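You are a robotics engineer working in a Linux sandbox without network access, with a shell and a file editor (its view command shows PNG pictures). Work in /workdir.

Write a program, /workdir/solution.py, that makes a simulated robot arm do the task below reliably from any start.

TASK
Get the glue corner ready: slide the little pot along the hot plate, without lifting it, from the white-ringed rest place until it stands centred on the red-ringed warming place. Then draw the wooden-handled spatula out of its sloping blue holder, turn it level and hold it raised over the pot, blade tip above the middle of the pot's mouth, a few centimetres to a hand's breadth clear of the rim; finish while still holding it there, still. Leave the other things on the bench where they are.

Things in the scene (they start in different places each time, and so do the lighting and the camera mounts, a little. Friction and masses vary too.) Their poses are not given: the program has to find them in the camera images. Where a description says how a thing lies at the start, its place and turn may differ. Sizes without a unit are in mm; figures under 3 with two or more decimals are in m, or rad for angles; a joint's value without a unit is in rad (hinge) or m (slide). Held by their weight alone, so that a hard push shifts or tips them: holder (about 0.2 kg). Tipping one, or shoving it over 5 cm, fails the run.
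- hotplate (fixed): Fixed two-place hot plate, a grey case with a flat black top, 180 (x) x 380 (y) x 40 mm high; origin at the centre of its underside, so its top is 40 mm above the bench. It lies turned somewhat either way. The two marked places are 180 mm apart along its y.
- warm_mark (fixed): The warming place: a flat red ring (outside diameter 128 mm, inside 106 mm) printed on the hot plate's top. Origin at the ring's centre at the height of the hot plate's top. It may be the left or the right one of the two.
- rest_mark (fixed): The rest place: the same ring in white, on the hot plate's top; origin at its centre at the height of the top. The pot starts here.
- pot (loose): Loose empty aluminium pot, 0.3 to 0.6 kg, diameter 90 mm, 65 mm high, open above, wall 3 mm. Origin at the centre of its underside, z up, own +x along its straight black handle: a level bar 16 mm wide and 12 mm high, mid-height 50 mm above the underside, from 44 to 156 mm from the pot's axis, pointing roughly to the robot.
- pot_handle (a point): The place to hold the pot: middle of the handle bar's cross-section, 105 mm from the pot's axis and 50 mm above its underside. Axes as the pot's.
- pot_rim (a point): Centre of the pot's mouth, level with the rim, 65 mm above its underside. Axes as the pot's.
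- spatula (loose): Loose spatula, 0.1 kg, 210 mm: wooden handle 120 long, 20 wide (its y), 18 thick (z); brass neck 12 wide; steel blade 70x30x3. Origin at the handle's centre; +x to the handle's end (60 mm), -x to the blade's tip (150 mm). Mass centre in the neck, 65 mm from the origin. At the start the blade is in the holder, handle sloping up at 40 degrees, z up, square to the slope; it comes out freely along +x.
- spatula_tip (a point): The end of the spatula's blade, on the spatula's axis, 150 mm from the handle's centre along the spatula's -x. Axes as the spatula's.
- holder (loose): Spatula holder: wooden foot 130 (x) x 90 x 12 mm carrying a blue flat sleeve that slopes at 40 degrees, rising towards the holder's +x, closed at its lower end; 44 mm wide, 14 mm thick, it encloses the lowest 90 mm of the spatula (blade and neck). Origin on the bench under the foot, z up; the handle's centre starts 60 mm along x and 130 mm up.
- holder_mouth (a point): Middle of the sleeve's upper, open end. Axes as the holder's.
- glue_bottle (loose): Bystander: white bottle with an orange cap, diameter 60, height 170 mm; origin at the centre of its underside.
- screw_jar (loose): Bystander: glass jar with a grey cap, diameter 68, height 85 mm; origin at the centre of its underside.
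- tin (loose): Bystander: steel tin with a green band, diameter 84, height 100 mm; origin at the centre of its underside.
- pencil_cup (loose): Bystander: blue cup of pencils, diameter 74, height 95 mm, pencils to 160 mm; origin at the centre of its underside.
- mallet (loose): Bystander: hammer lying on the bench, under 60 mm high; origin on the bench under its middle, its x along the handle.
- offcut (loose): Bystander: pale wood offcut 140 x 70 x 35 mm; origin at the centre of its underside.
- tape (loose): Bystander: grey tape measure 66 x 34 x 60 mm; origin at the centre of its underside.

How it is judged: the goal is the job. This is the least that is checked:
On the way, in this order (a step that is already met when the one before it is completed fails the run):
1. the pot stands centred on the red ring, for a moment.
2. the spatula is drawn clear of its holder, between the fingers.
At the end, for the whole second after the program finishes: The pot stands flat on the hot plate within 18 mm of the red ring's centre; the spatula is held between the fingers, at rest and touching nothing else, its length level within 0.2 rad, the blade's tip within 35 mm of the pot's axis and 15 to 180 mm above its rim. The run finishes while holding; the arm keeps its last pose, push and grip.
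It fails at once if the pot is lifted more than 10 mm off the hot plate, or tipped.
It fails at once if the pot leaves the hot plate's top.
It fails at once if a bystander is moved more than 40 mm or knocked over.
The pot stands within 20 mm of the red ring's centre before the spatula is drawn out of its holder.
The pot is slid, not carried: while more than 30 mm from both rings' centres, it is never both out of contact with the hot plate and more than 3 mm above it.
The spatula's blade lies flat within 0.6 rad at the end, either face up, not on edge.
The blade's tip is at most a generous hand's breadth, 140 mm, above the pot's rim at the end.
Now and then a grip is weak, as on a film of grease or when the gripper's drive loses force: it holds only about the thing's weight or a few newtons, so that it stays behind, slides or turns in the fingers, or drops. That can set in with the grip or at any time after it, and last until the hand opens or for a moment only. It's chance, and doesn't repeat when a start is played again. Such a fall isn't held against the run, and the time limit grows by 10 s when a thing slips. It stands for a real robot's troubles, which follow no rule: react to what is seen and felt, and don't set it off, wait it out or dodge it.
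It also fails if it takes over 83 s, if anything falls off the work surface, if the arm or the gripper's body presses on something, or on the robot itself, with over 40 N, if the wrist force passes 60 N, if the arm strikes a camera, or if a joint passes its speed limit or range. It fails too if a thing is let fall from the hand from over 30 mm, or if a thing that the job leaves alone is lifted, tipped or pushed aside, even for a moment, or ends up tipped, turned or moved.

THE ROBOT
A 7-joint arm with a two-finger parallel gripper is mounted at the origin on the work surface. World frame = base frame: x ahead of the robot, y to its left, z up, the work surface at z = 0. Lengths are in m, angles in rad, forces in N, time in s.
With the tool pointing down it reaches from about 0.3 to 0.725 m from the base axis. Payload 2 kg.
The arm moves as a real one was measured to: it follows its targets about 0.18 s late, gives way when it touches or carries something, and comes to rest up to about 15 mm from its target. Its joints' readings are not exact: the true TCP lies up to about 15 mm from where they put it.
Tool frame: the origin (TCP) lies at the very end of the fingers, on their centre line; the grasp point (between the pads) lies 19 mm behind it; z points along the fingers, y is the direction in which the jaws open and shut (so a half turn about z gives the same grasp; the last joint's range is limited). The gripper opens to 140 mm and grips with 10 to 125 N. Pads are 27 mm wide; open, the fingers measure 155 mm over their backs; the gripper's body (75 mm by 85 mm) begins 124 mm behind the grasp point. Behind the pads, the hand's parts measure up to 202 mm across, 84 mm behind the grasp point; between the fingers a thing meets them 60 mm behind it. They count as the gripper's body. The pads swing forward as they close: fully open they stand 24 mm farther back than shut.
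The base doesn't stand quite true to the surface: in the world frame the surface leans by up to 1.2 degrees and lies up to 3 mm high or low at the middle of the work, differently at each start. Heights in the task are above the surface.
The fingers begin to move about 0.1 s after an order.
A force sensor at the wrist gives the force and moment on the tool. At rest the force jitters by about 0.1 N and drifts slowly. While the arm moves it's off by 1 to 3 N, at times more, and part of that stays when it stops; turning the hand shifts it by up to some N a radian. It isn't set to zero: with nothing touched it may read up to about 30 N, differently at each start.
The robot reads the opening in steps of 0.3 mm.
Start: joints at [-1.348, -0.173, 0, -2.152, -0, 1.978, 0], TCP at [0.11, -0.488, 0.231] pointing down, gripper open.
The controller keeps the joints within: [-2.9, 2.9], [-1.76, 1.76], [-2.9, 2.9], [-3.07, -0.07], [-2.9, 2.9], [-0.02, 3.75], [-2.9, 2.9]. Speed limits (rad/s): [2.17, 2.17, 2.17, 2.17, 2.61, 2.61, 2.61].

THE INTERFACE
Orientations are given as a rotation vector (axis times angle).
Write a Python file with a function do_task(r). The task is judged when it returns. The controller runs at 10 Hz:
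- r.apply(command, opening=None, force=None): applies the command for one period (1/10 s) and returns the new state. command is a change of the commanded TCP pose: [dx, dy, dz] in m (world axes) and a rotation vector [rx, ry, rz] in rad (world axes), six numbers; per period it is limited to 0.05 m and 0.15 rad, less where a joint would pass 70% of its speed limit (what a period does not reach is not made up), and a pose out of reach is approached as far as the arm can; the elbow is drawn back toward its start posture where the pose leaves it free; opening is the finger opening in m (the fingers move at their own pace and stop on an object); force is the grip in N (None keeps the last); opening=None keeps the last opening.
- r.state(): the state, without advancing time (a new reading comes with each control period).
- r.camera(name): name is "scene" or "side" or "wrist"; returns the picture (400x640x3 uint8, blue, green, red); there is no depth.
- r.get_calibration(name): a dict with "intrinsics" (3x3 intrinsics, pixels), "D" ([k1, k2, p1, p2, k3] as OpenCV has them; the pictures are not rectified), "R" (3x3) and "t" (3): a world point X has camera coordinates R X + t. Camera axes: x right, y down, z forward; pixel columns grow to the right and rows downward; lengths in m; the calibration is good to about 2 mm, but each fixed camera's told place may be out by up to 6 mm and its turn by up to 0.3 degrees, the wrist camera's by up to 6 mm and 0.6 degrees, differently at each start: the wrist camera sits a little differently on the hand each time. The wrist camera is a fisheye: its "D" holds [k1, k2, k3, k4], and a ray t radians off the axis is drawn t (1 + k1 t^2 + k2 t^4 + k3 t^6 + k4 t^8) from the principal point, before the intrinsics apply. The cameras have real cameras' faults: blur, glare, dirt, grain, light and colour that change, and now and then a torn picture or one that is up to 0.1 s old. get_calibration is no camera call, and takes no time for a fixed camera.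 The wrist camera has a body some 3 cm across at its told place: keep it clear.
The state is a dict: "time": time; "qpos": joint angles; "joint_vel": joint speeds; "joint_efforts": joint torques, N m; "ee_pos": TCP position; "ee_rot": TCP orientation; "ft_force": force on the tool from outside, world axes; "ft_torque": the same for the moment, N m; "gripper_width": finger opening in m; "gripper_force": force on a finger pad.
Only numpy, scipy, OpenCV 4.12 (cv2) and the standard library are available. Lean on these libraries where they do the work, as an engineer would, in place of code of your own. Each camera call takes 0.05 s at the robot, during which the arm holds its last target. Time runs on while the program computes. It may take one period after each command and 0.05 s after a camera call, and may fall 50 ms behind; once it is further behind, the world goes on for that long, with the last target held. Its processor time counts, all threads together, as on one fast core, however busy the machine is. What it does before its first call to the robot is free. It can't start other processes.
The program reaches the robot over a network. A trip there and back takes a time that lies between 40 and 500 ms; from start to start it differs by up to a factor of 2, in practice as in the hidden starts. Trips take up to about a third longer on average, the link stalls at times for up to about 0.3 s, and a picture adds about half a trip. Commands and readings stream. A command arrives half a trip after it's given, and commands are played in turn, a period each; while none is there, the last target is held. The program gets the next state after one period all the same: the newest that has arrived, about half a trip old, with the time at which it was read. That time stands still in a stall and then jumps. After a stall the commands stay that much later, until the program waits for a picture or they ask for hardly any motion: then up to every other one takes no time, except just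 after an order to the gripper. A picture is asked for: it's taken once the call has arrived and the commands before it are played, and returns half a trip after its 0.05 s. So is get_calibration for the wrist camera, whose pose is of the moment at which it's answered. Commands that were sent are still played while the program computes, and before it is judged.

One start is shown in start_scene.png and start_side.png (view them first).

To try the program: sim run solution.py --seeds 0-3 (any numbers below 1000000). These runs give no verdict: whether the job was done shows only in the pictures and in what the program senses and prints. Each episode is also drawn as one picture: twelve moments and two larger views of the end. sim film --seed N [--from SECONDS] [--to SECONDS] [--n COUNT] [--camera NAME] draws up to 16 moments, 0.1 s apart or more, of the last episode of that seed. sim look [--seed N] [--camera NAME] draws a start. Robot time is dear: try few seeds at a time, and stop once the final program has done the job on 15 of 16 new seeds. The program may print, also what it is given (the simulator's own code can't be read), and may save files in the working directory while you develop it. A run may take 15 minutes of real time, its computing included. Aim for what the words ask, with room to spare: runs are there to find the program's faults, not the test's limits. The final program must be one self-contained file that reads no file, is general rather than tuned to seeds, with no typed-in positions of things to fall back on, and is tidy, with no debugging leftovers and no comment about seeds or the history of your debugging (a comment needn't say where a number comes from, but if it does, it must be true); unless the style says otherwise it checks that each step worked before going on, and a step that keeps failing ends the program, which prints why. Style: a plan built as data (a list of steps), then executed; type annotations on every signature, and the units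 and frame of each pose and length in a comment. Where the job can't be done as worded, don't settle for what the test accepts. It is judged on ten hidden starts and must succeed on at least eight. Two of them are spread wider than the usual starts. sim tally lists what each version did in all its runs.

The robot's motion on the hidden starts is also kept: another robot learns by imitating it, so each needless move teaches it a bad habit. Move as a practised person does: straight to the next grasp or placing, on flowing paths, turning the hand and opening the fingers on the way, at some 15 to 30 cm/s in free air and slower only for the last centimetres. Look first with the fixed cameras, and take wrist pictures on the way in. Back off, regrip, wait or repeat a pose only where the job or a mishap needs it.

View /workdir/start_scene.png

View /workdir/start_side.png

```bash
cd /workdir; ls -la; sim --help; sim run --help; sim look --help; sim film --help; nproc; python3 -V; python3 -c "import scipy,matplotlib;print(scipy.__version__)"
```

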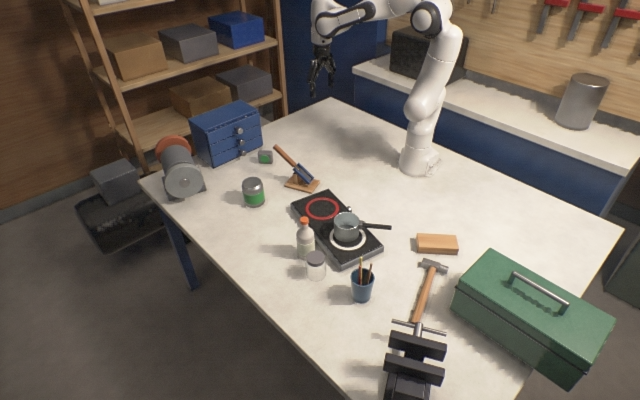

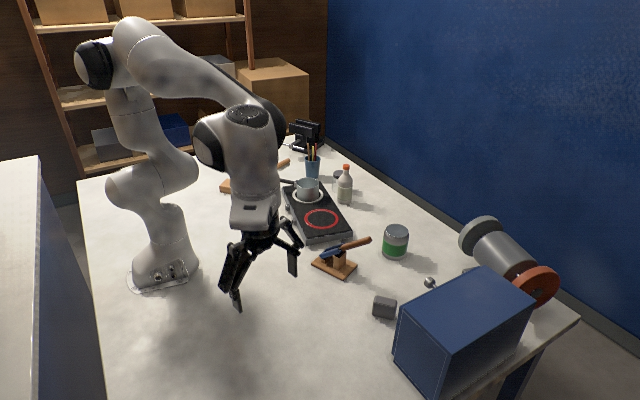

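```text
total 724
drwxr-xr-x  3 agent agent   4096 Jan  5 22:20 .
drwxr-xr-x 23 root  root    4096 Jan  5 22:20 ..
drwxr-xr-x  2 agent agent   4096 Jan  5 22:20 pics
-rw-r--r--  1 agent agent 343864 Jan  1  1970 start_scene.png
-rw-r--r--  1 agent agent 382039 Jan  1  1970 start_side.png
usage: sim [-h] {run,look,film,tally} ...

positional arguments:
  {run,look,film,tally}

options:
  -h, --help            show this help message and exit
usage: sim run [-h] [--seeds SEEDS] [--film] program

positional arguments:
  program

options:
  -h, --help     show this help message and exit
  --seeds SEEDS
  --film
usage: sim look [-h] [--seed SEED] [--camera CAMERA]

options:
  -h, --help       show this help message and exit
  --seed SEED
  --camera CAMERA
usage: sim film [-h] [--seed SEED] [--from START] [--to STOP] [--n N]
                [--camera CAMERA]

options:
  -h, --help       show this help message and exit
  --seed SEED
  --from START
  --to STOP
  --n N
  --camera CAMERA
4
Python 3.13.15
Traceback (most recent call last):
  File "<string>", line 1, in <module>
    import scipy,matplotlib;print(scipy.__version__)
    ^^^^^^^^^^^^^^^^^^^^^^^
ModuleNotFoundError: No module named 'matplotlib'
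```

```bash
cd /workdir; for s in 0 1; do sim look --seed $s; done; sim look --seed 0 --camera wrist; ls -la pics; sim tally
```

```text
picture: /workdir/pics/look_1.png
picture: /workdir/pics/look_2.png
picture: /workdir/pics/look_3.png
total 980
drwxr-xr-x 2 agent agent   4096 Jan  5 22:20 .
drwxr-xr-x 3 agent agent   4096 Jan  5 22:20 ..
-rw-r--r-- 1 agent agent 447348 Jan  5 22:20 look_1.png
-rw-r--r-- 1 agent agent 327381 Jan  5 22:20 look_2.png
-rw-r--r-- 1 agent agent 214748 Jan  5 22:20 look_3.png
no runs yet
```

View /workdir/pics/look_1.png

View /workdir/pics/look_2.png

View /workdir/pics/look_3.png

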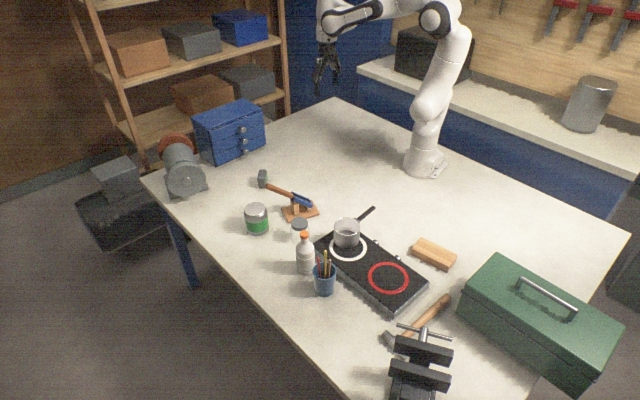

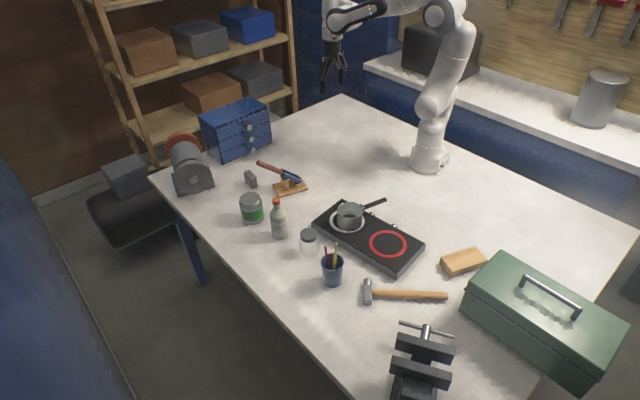

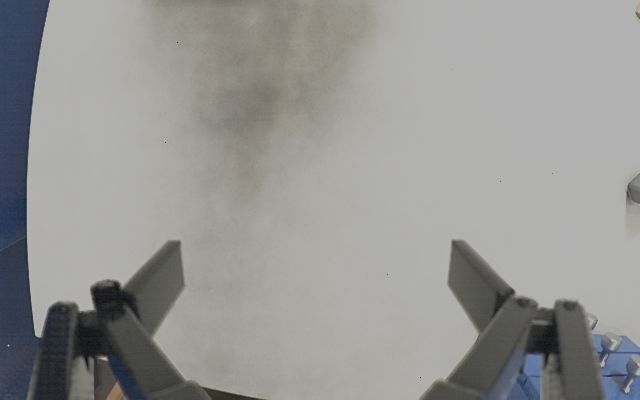

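```bash
cd /workdir; mkdir -p data dev; cat > dev/probe0.py <<'E'
import numpy as np, pickle, os, time
def do_task(r):
    d={'s0':r.state()}
    for n in ('scene','side','wrist'):
        d[n]=r.camera(n); d[n+'_cal']=r.get_calibration(n)
        print(n, r.state()['time'])
    d['scene2']=r.camera('scene'); d['side2']=r.camera('side')
    d['s1']=r.state()
    tag='%08x'%(int(abs(d['scene_cal']['t'][0])*1e9)%(1<<32))
    pickle.dump(d,open('/workdir/data/s_%s.pkl'%tag,'wb'))
    print('TAG',tag)
E
time sim run dev/probe0.py --seeds 0-3; ls data
```

```text
seed 0: ran (2.33 s)
  peaks (forces smoothed over 0.04 s; joint_speed as a share of its limit): {'wrist_N': 0.12, 'joint_speed': 0.0}
  printed:
    scene 0.1333
    side 0.3583
    wrist 0.6167
    TAG 18483c0c
seed 1: ran (1.97 s)
  peaks (forces smoothed over 0.04 s; joint_speed as a share of its limit): {'wrist_N': 0.1, 'joint_speed': 0.0}
  printed:
    scene 0.0917
    side 0.2333
    wrist 0.3917
    TAG 1a25cd83
seed 2: ran (2.07 s)
  peaks (forces smoothed over 0.04 s; joint_speed as a share of its limit): {'wrist_N': 0.1, 'joint_speed': 0.0}
  printed:
    scene 0.2083
    side 0.3333
    wrist 0.5083
    TAG 18d9f697
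seed 3: ran (2.08 s)
  peaks (forces smoothed over 0.04 s; joint_speed as a share of its limit): {'wrist_N': 0.17, 'joint_speed': 0.0}
  printed:
    scene 0.1083
    side 0.2667
    wrist 0.475
    TAG 1a3abb07
4 run
s_18483c0c.pkl
s_18d9f697.pkl
s_1a25cd83.pkl
s_1a3abb07.pkl

real	0m6.519s
user	0m0.025s
sys	0m0.007s
```

```bash
cd /workdir; sim run dev/probe0.py --seeds 4-19 | grep -E "^seed|TAG" | paste - - | awk '{sub(":","",$2); print $2,$NF}' > tags; printf "0 18483c0c\n1 1a25cd83\n2 18d9f697\n3 1a3abb07\n" >> tags; while read s t; do mv data/s_$t.pkl data/start_$s.pkl; done < tags; mv tags dev/
cat > dev/m.py <<'E'
import pickle,numpy as np,cv2
np.set_printoptions(precision=4,suppress=True)
from scipy.spatial.transform import Rotation as Ro
for s in (0,1):
    d=pickle.load(open(f'data/start_{s}.pkl','rb'))
    print(d['s0'])
    for n in('scene','side','wrist'):
        c=d[n+'_cal'];print(n,c,'pos',-np.array(c['R']).T@c['t'])
    c=d['wrist_cal'];R=Ro.from_rotvec(d['s1']['ee_rot']).as_matrix();print(R)
    print('cam in tool',R.T@(-np.array(c['R']).T@c['t']-d['s1']['ee_pos']),R.T@np.array(c['R']).T)
for n,(x0,y0,x1,y1) in dict(scene=(200,120,500,340),side=(200,130,500,350)).items():
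    ims=[]
    for s in range(20):
        d=pickle.load(open(f'data/start_{s}.pkl','rb'))
        im=cv2.resize(d[n][y0:y1,x0:x1],None,fx=1.33,fy=1.33,interpolation=cv2.INTER_CUBIC);cv2.putText(im,str(s),(5,20),0,.7,(0,255,255),2);ims.append(im)
    cv2.imwrite(f'pics/m_{n}.png',np.vstack([np.hstack(ims[i:i+5]) for i in range(0,20,5)]))
E
python3 dev/m.py
```

View /workdir/pics/m_scene.png

View /workdir/pics/m_side.png

```text
{'time': 0.0, 'qpos': array([-1.348 , -0.1746,  0.0001, -2.1511,  0.    ,  1.9782,  0.    ]), 'joint_vel': array([-0.0023, -0.0011, -0.002 , -0.0004,  0.001 ,  0.0027,  0.0003]), 'joint_efforts': array([ -0.071 , -24.8722,  -0.3073,  23.7404,   0.6538,   2.5273,
         0.1315]), 'ee_pos': array([ 0.1106, -0.488 ,  0.2321]), 'ee_rot': array([ 2.4538, -1.96  ,  0.0021]), 'ft_force': array([  9.0642,  17.5273, -29.365 ]), 'ft_torque': array([ 0.6007, -0.0141,  0.1759]), 'gripper_force': 0.0, 'gripper_width': 0.13994399999999999}
scene {'intrinsics': array([[391.65,   0.  , 327.07],
       [  0.  , 391.16, 201.83],
       [  0.  ,   0.  ,   1.  ]]), 'D': array([-0.0529,  0.0621,  0.0002,  0.0004, -0.021 ]), 'R': array([[-0.7257,  0.6878,  0.0155],
       [ 0.4395,  0.4808, -0.7587],
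       [-0.5293, -0.5438, -0.6513]]), 't': array([ 0.4074, -0.1435,  1.7618])} pos [1.2913 0.7468 1.0322]
side {'intrinsics': array([[383.9889,   0.    , 319.5   ],
       [  0.    , 383.9889, 199.5   ],
       [  0.    ,   0.    ,   1.    ]]), 'D': array([-0.,  0.,  0.,  0.,  0.]), 'R': array([[ 0.8379, -0.5455, -0.0191],
       [-0.2972, -0.4265, -0.8543],
       [ 0.4578,  0.7215, -0.5195]]), 't': array([-0.4694,  0.2308,  1.2802])} pos [-0.1242 -1.0812  0.8532]
wrist {'intrinsics': array([[419.3,   0. , 319.5],
       [  0. , 419. , 199.5],
       [  0. ,   0. ,   1. ]]), 'D': array([-0.012,  0.   ,  0.   ,  0.   ]), 'R': array([[ 0.9754,  0.2204,  0.0004],
       [ 0.2139, -0.9472,  0.2391],
       [ 0.0531, -0.2331, -0.971 ]]), 't': array([-0.0041, -0.5168,  0.342 ])} pos [ 0.0964 -0.4088  0.4556]
[[ 0.221  -0.9753  0.0004]
 [-0.9753 -0.221  -0.0017]
 [ 0.0017  0.     -1.    ]]
cam in tool [-0.08   -0.0036 -0.2237] [[ 0.0007  0.9714  0.2374]
 [-1.      0.0007 -0.0003]
 [-0.0004 -0.2374  0.9714]]
{'time': 0.0, 'qpos': array([-1.348 , -0.1746,  0.    , -2.1511,  0.    ,  1.9782, -0.    ]), 'joint_vel': array([-0.0019, -0.    ,  0.0029,  0.0016,  0.0014,  0.0017,  0.0009]), 'joint_efforts': array([  0.4226, -25.1071,   0.2727,  23.7005,   0.675 ,   2.5081,
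         0.129 ]), 'ee_pos': array([ 0.1106, -0.488 ,  0.2321]), 'ee_rot': array([ 2.4538, -1.96  ,  0.0021]), 'ft_force': array([  2.6394, -16.6338,  -7.5701]), 'ft_torque': array([ 0.0381, -0.0288,  0.0668]), 'gripper_force': 0.0, 'gripper_width': 0.13994399999999999}
scene {'intrinsics': array([[391.65,   0.  , 327.07],
       [  0.  , 391.16, 201.83],
       [  0.  ,   0.  ,   1.  ]]), 'D': array([-0.0529,  0.0621,  0.0002,  0.0004, -0.021 ]), 'R': array([[-0.7411,  0.6713, -0.0049],
       [ 0.4355,  0.4751, -0.7646],
       [-0.511 , -0.5688, -0.6445]]), 't': array([ 0.4387, -0.1623,  1.7537])} pos [1.2919 0.7801 1.0082]
side {'intrinsics': array([[383.9889,   0.    , 319.5   ],
       [  0.    , 383.9889, 199.5   ],
       [  0.    ,   0.    ,   1.    ]]), 'D': array([-0.,  0.,  0.,  0.,  0.]), 'R': array([[ 0.8529, -0.5217, -0.02  ],
       [-0.2913, -0.4437, -0.8475],
       [ 0.4333,  0.7286, -0.5304]]), 't': array([-0.4626,  0.2333,  1.2838])} pos [-0.0937 -1.0733  0.8694]
wrist {'intrinsics': array([[419.3,   0. , 319.5],
       [  0. , 419. , 199.5],
       [  0. ,   0. ,   1. ]]), 'D': array([-0.012,  0.   ,  0.   ,  0.   ]), 'R': array([[ 0.9754,  0.2203,  0.0004],
       [ 0.2138, -0.9472,  0.2391],
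       [ 0.0531, -0.2331, -0.971 ]]), 't': array([-0.0041, -0.5168,  0.342 ])} pos [ 0.0963 -0.4088  0.4556]
[[ 0.221  -0.9753  0.0004]
 [-0.9753 -0.221  -0.0016]
 [ 0.0017  0.     -1.    ]]
cam in tool [-0.08   -0.0036 -0.2237] [[ 0.0007  0.9714  0.2375]
 [-1.      0.0008 -0.0003]
 [-0.0004 -0.2375  0.9714]]
```

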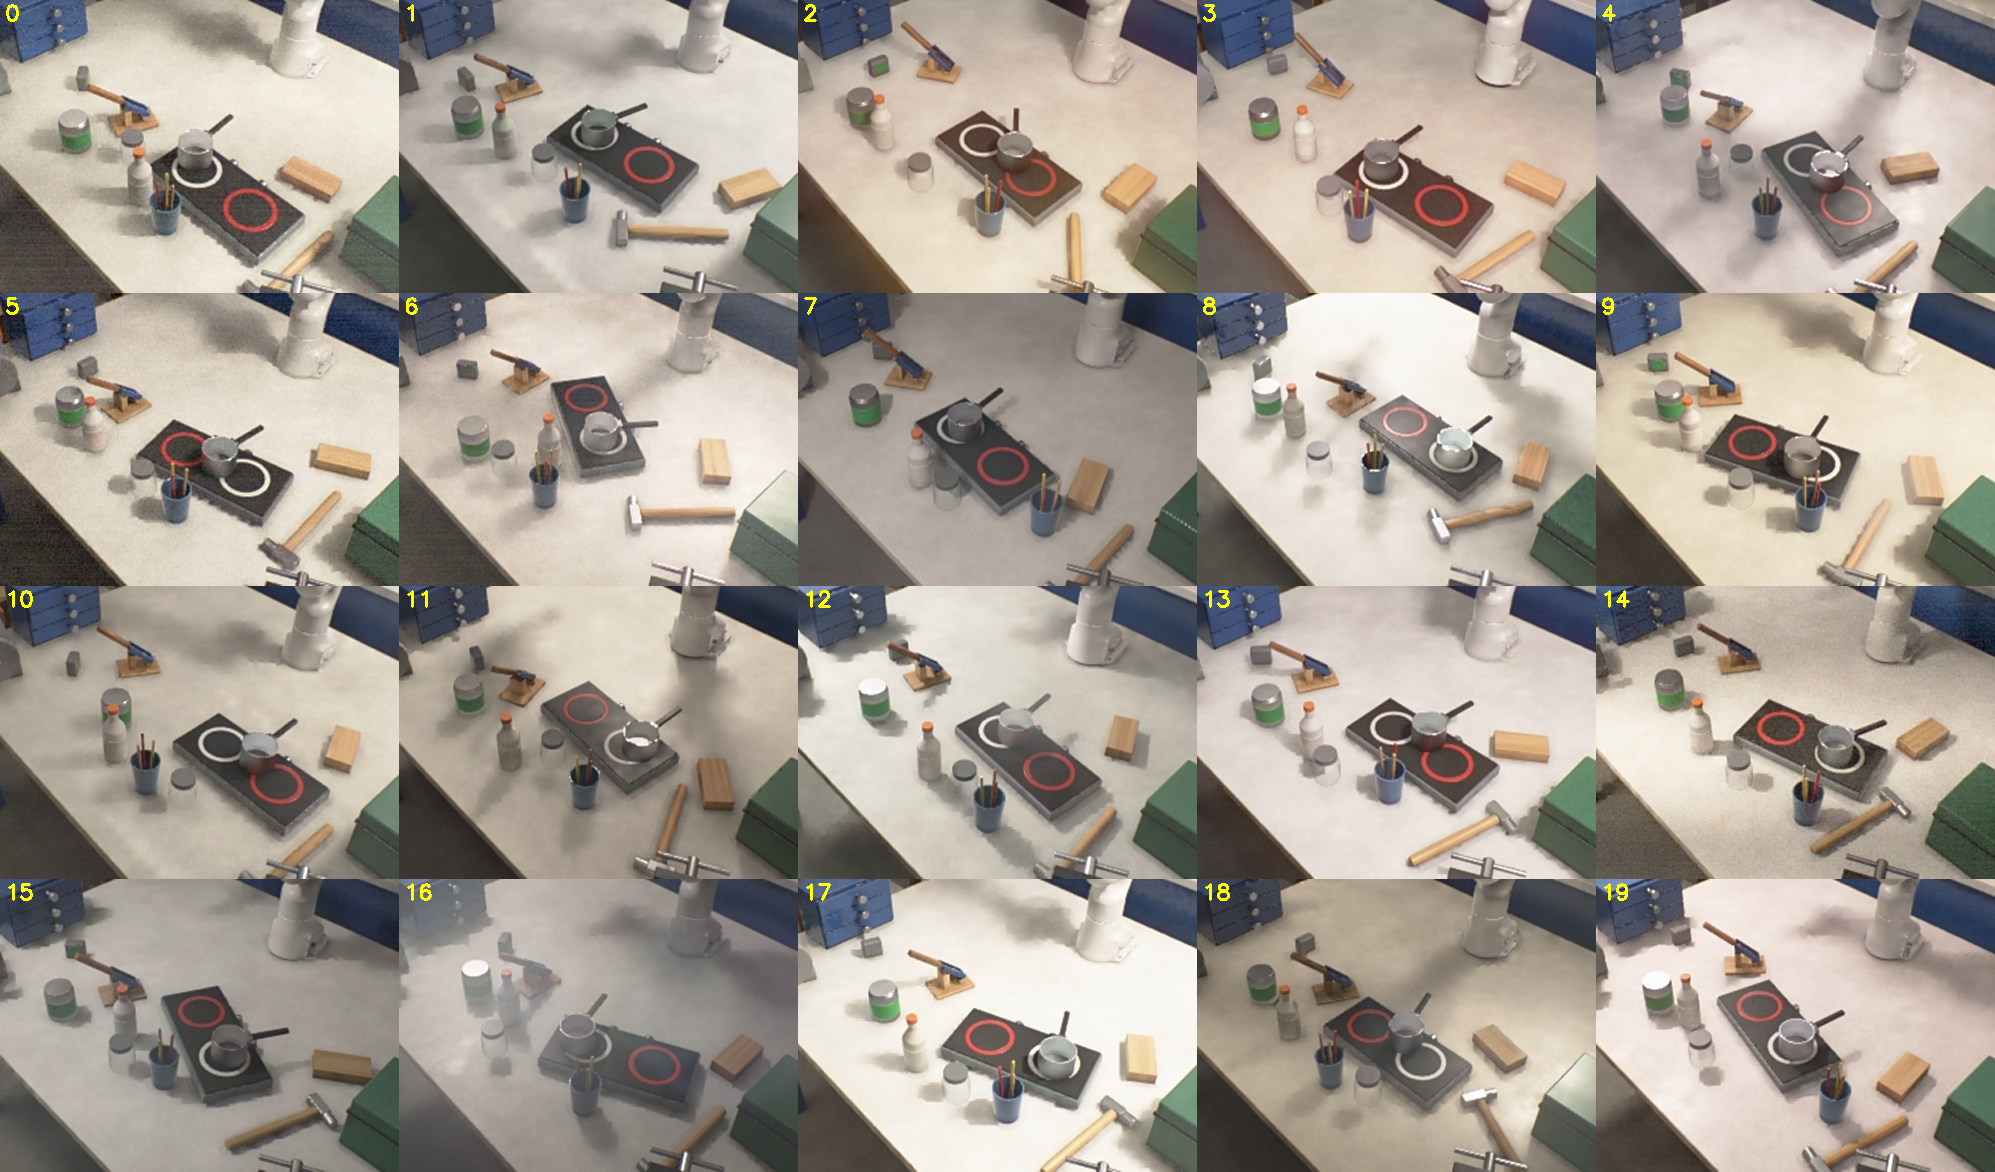

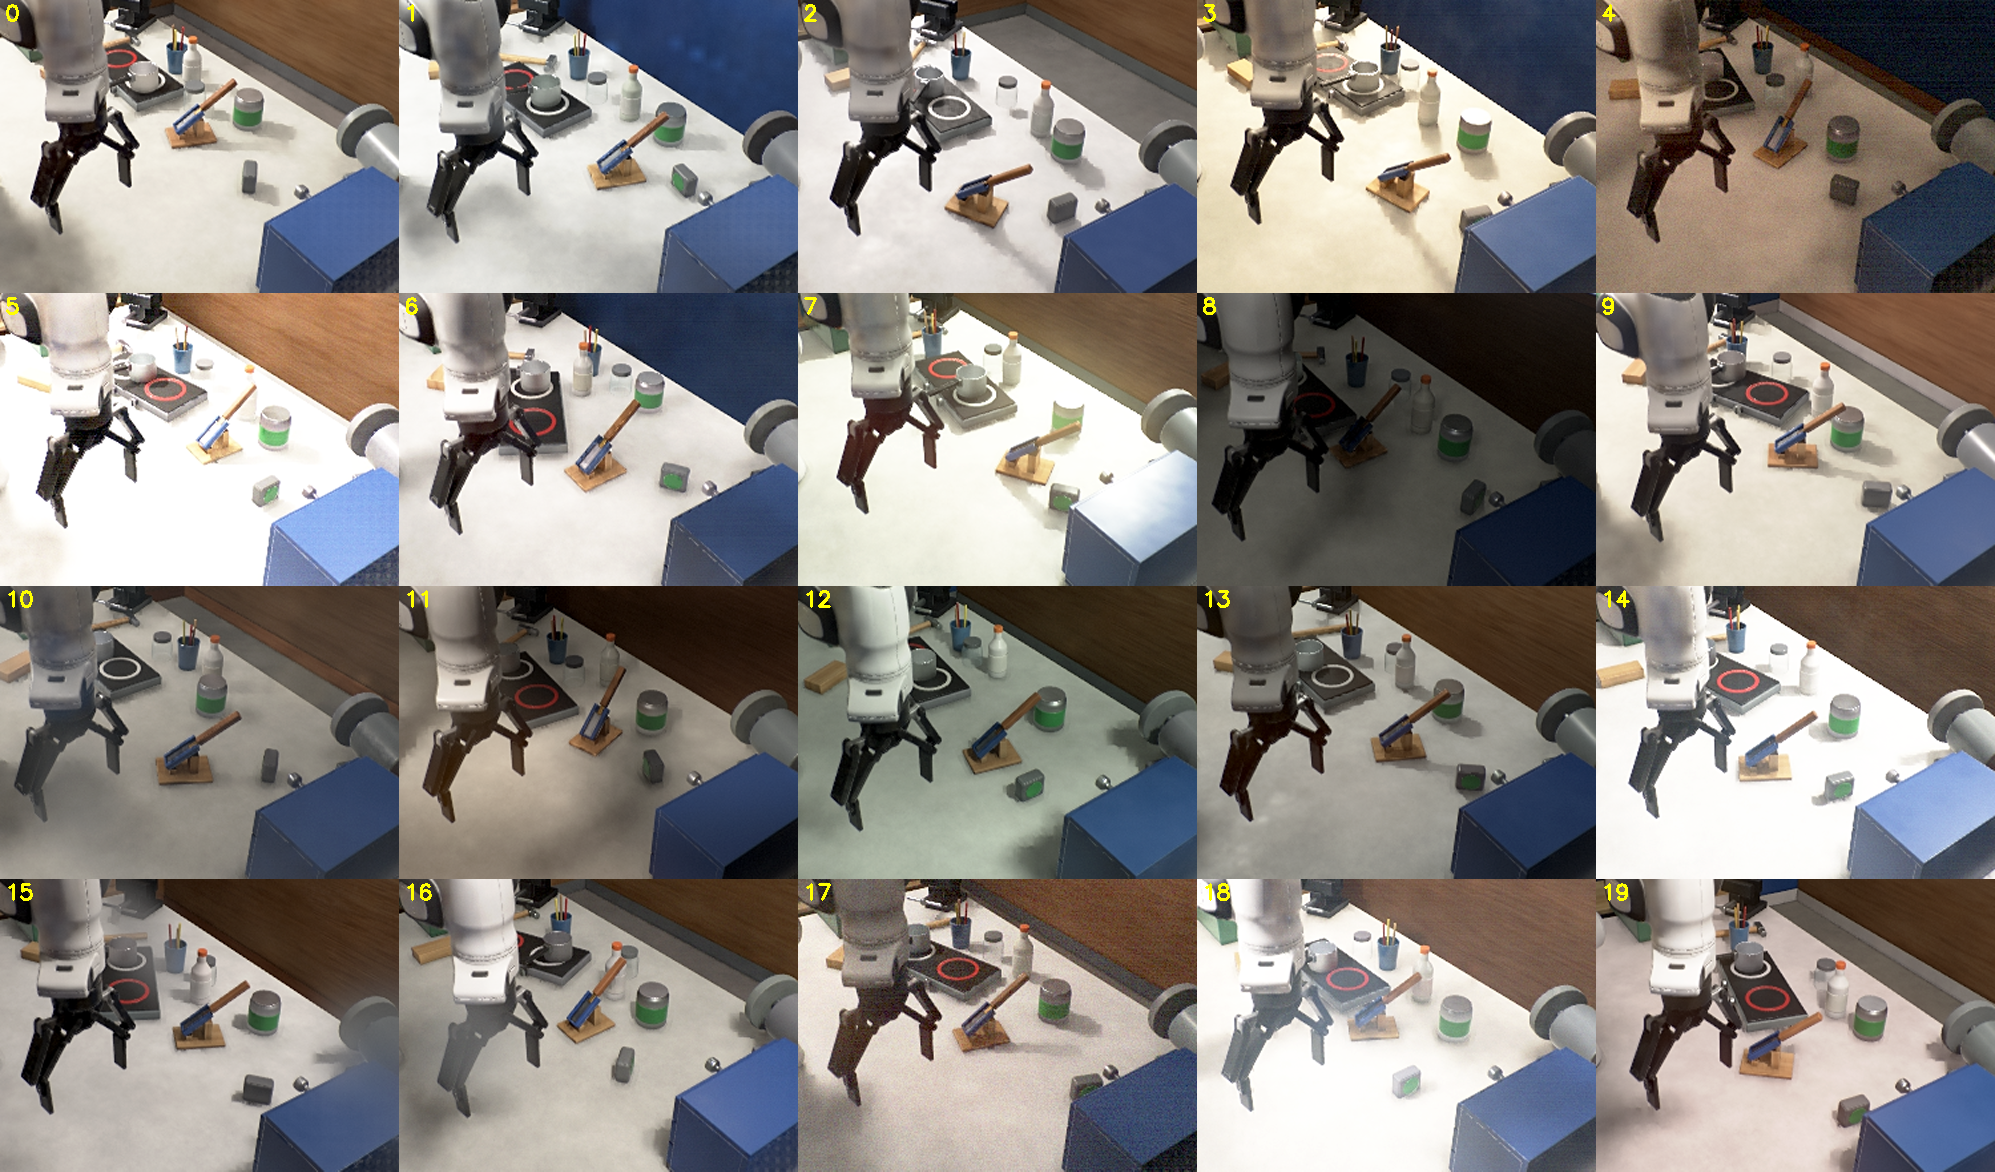

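```bash
cd /workdir; cat > dev/m2.py <<'E'
import pickle,numpy as np,cv2
ims=[]
xs,ys=np.meshgrid(np.arange(.95,.15,-.0025),np.arange(.45,-.6,-.0025),indexing='ij')
P=np.stack([xs,ys,0*xs+.01],-1)
for s in range(20):
    d=pickle.load(open(f'data/start_{s}.pkl','rb'));c=d['scene_cal']
    uv=cv2.projectPoints(P.reshape(-1,3),cv2.Rodrigues(c['R'])[0],c['t'],c['intrinsics'],c['D'])[0].reshape(*xs.shape,2).astype('f4')
    im=cv2.remap(d['scene'],uv,None,cv2.INTER_CUBIC)
    im[20::40,::3]=(255,255,0);im[::3,20::40]=(255,255,0)
    cv2.putText(im,str(s),(5,20),0,.7,(0,255,255),2);ims.append(im)
cv2.imwrite(f'pics/m_top.png',np.vstack([np.hstack(ims[i:i+5]) for i in range(0,20,5)]))
ims=[]
for s in (1,6,11,17):
    d=pickle.load(open(f'data/start_{s}.pkl','rb'))
    ims.append(np.vstack([cv2.resize(a,None,fx=5,fy=5,interpolation=cv2.INTER_CUBIC) for a in (d['side'][190:290,300:400],d['scene'][180:280,320:420])]))
cv2.imwrite('pics/z.png',np.hstack(ims))
E
python3 dev/m2.py
```

View /workdir/pics/m_top.png

View /workdir/pics/z.png

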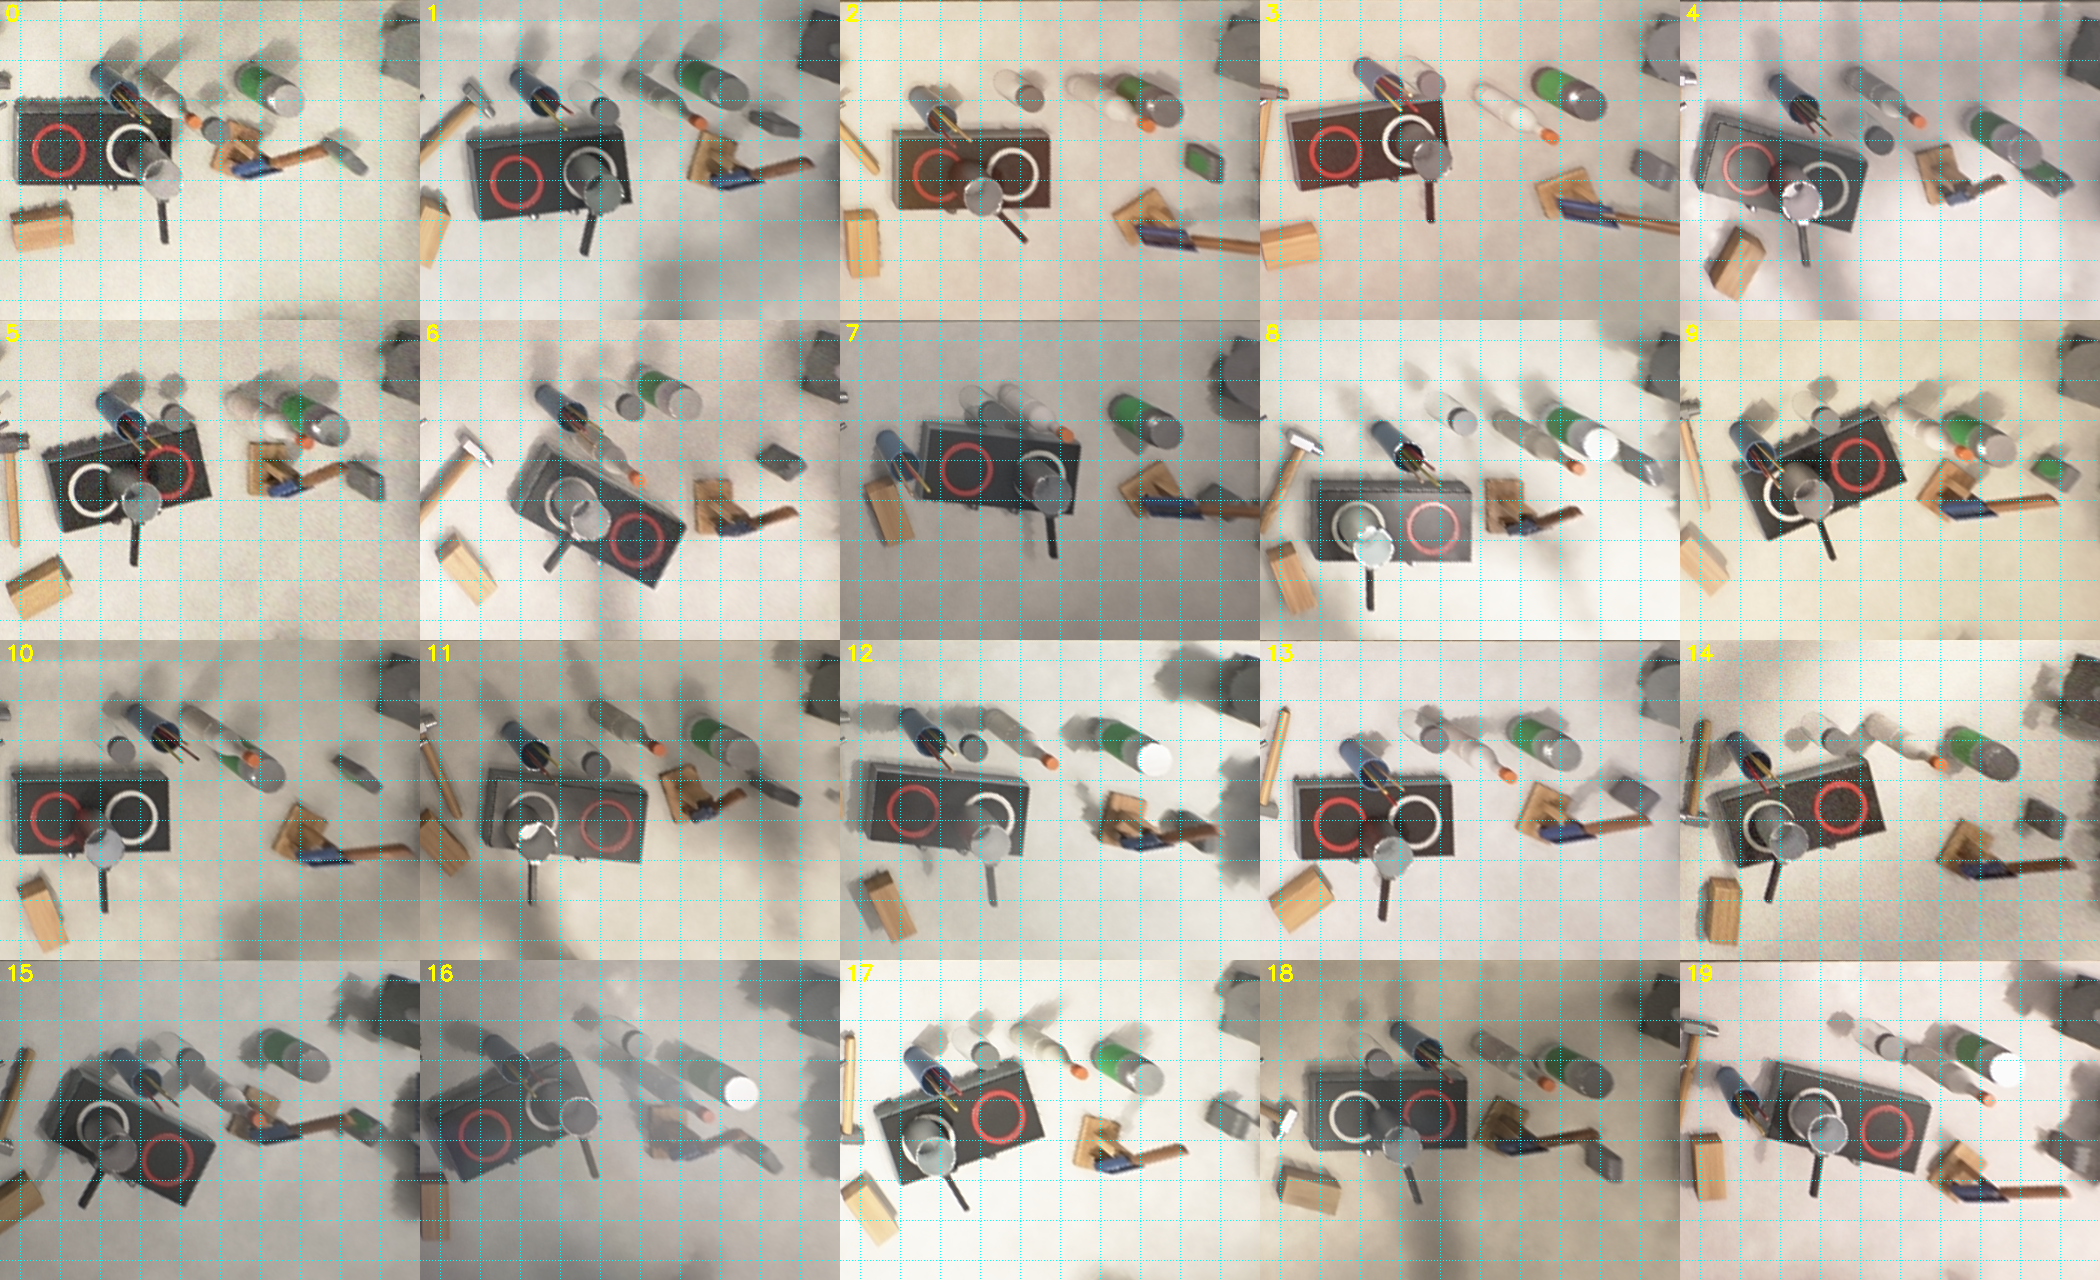

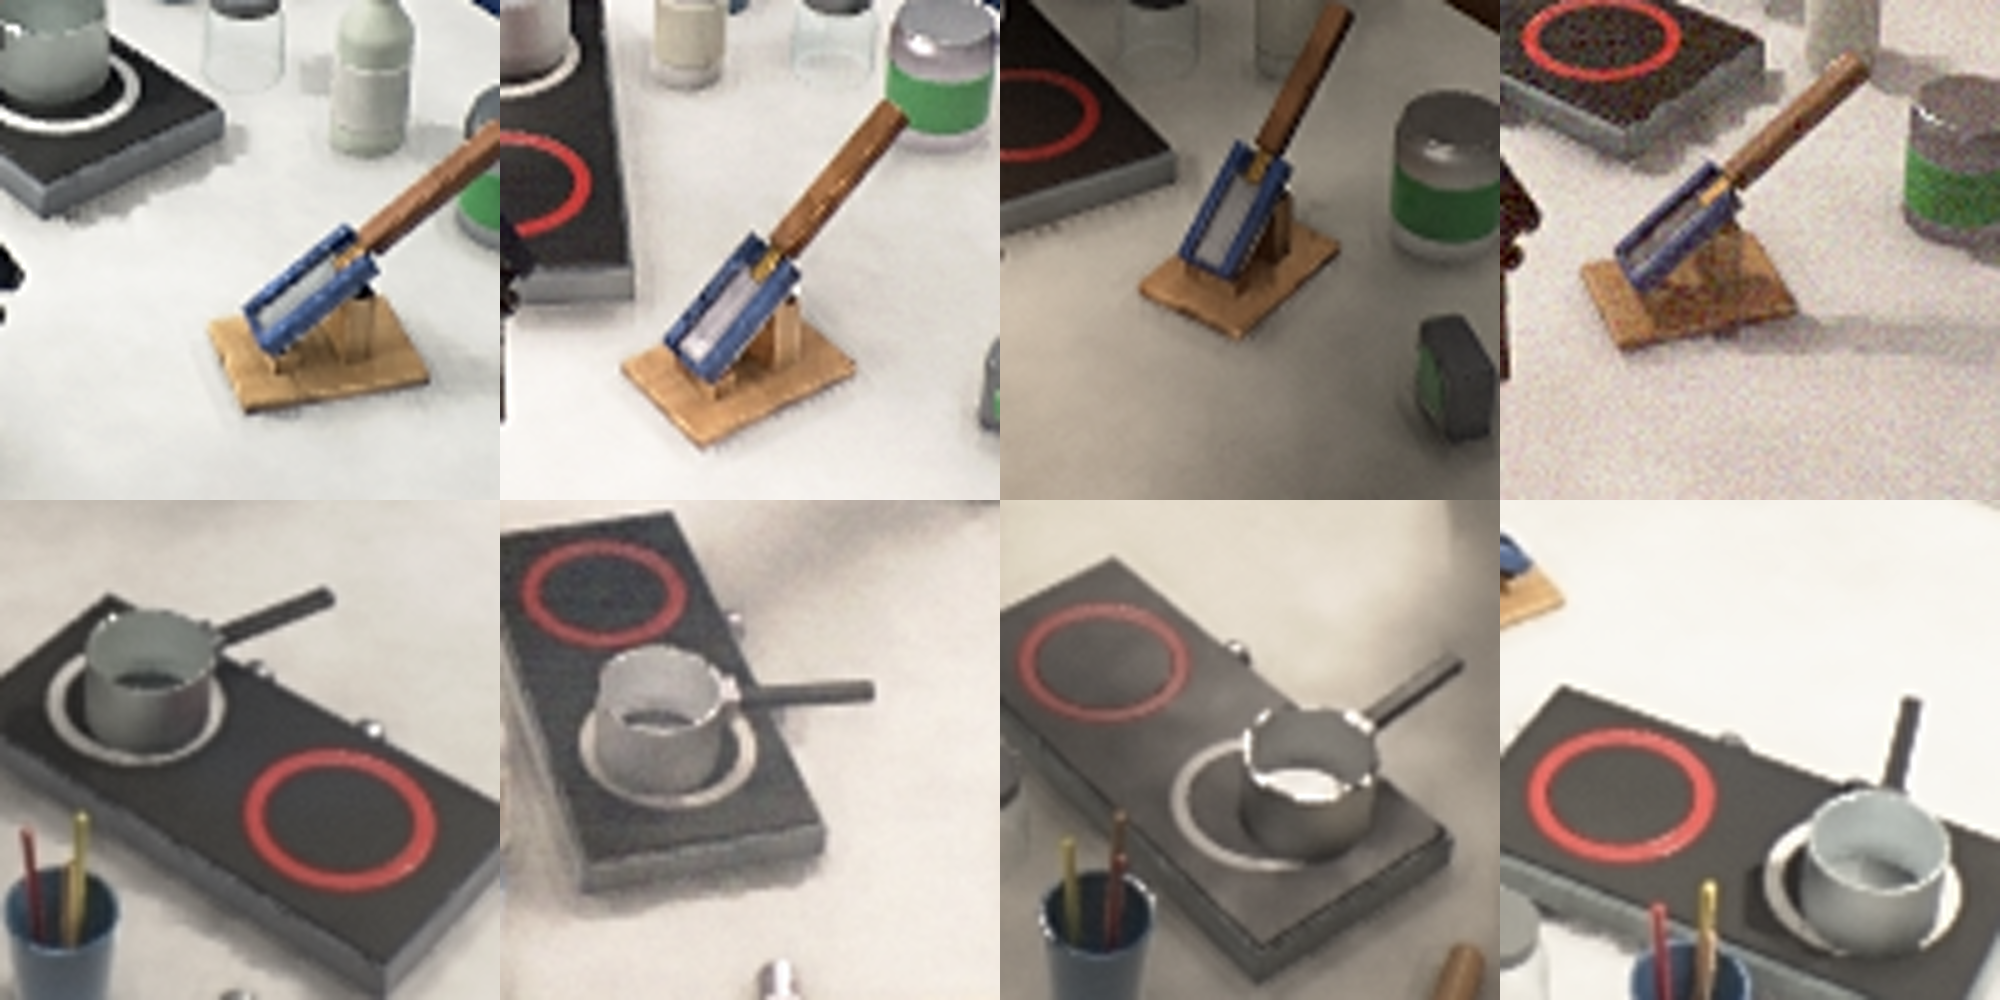

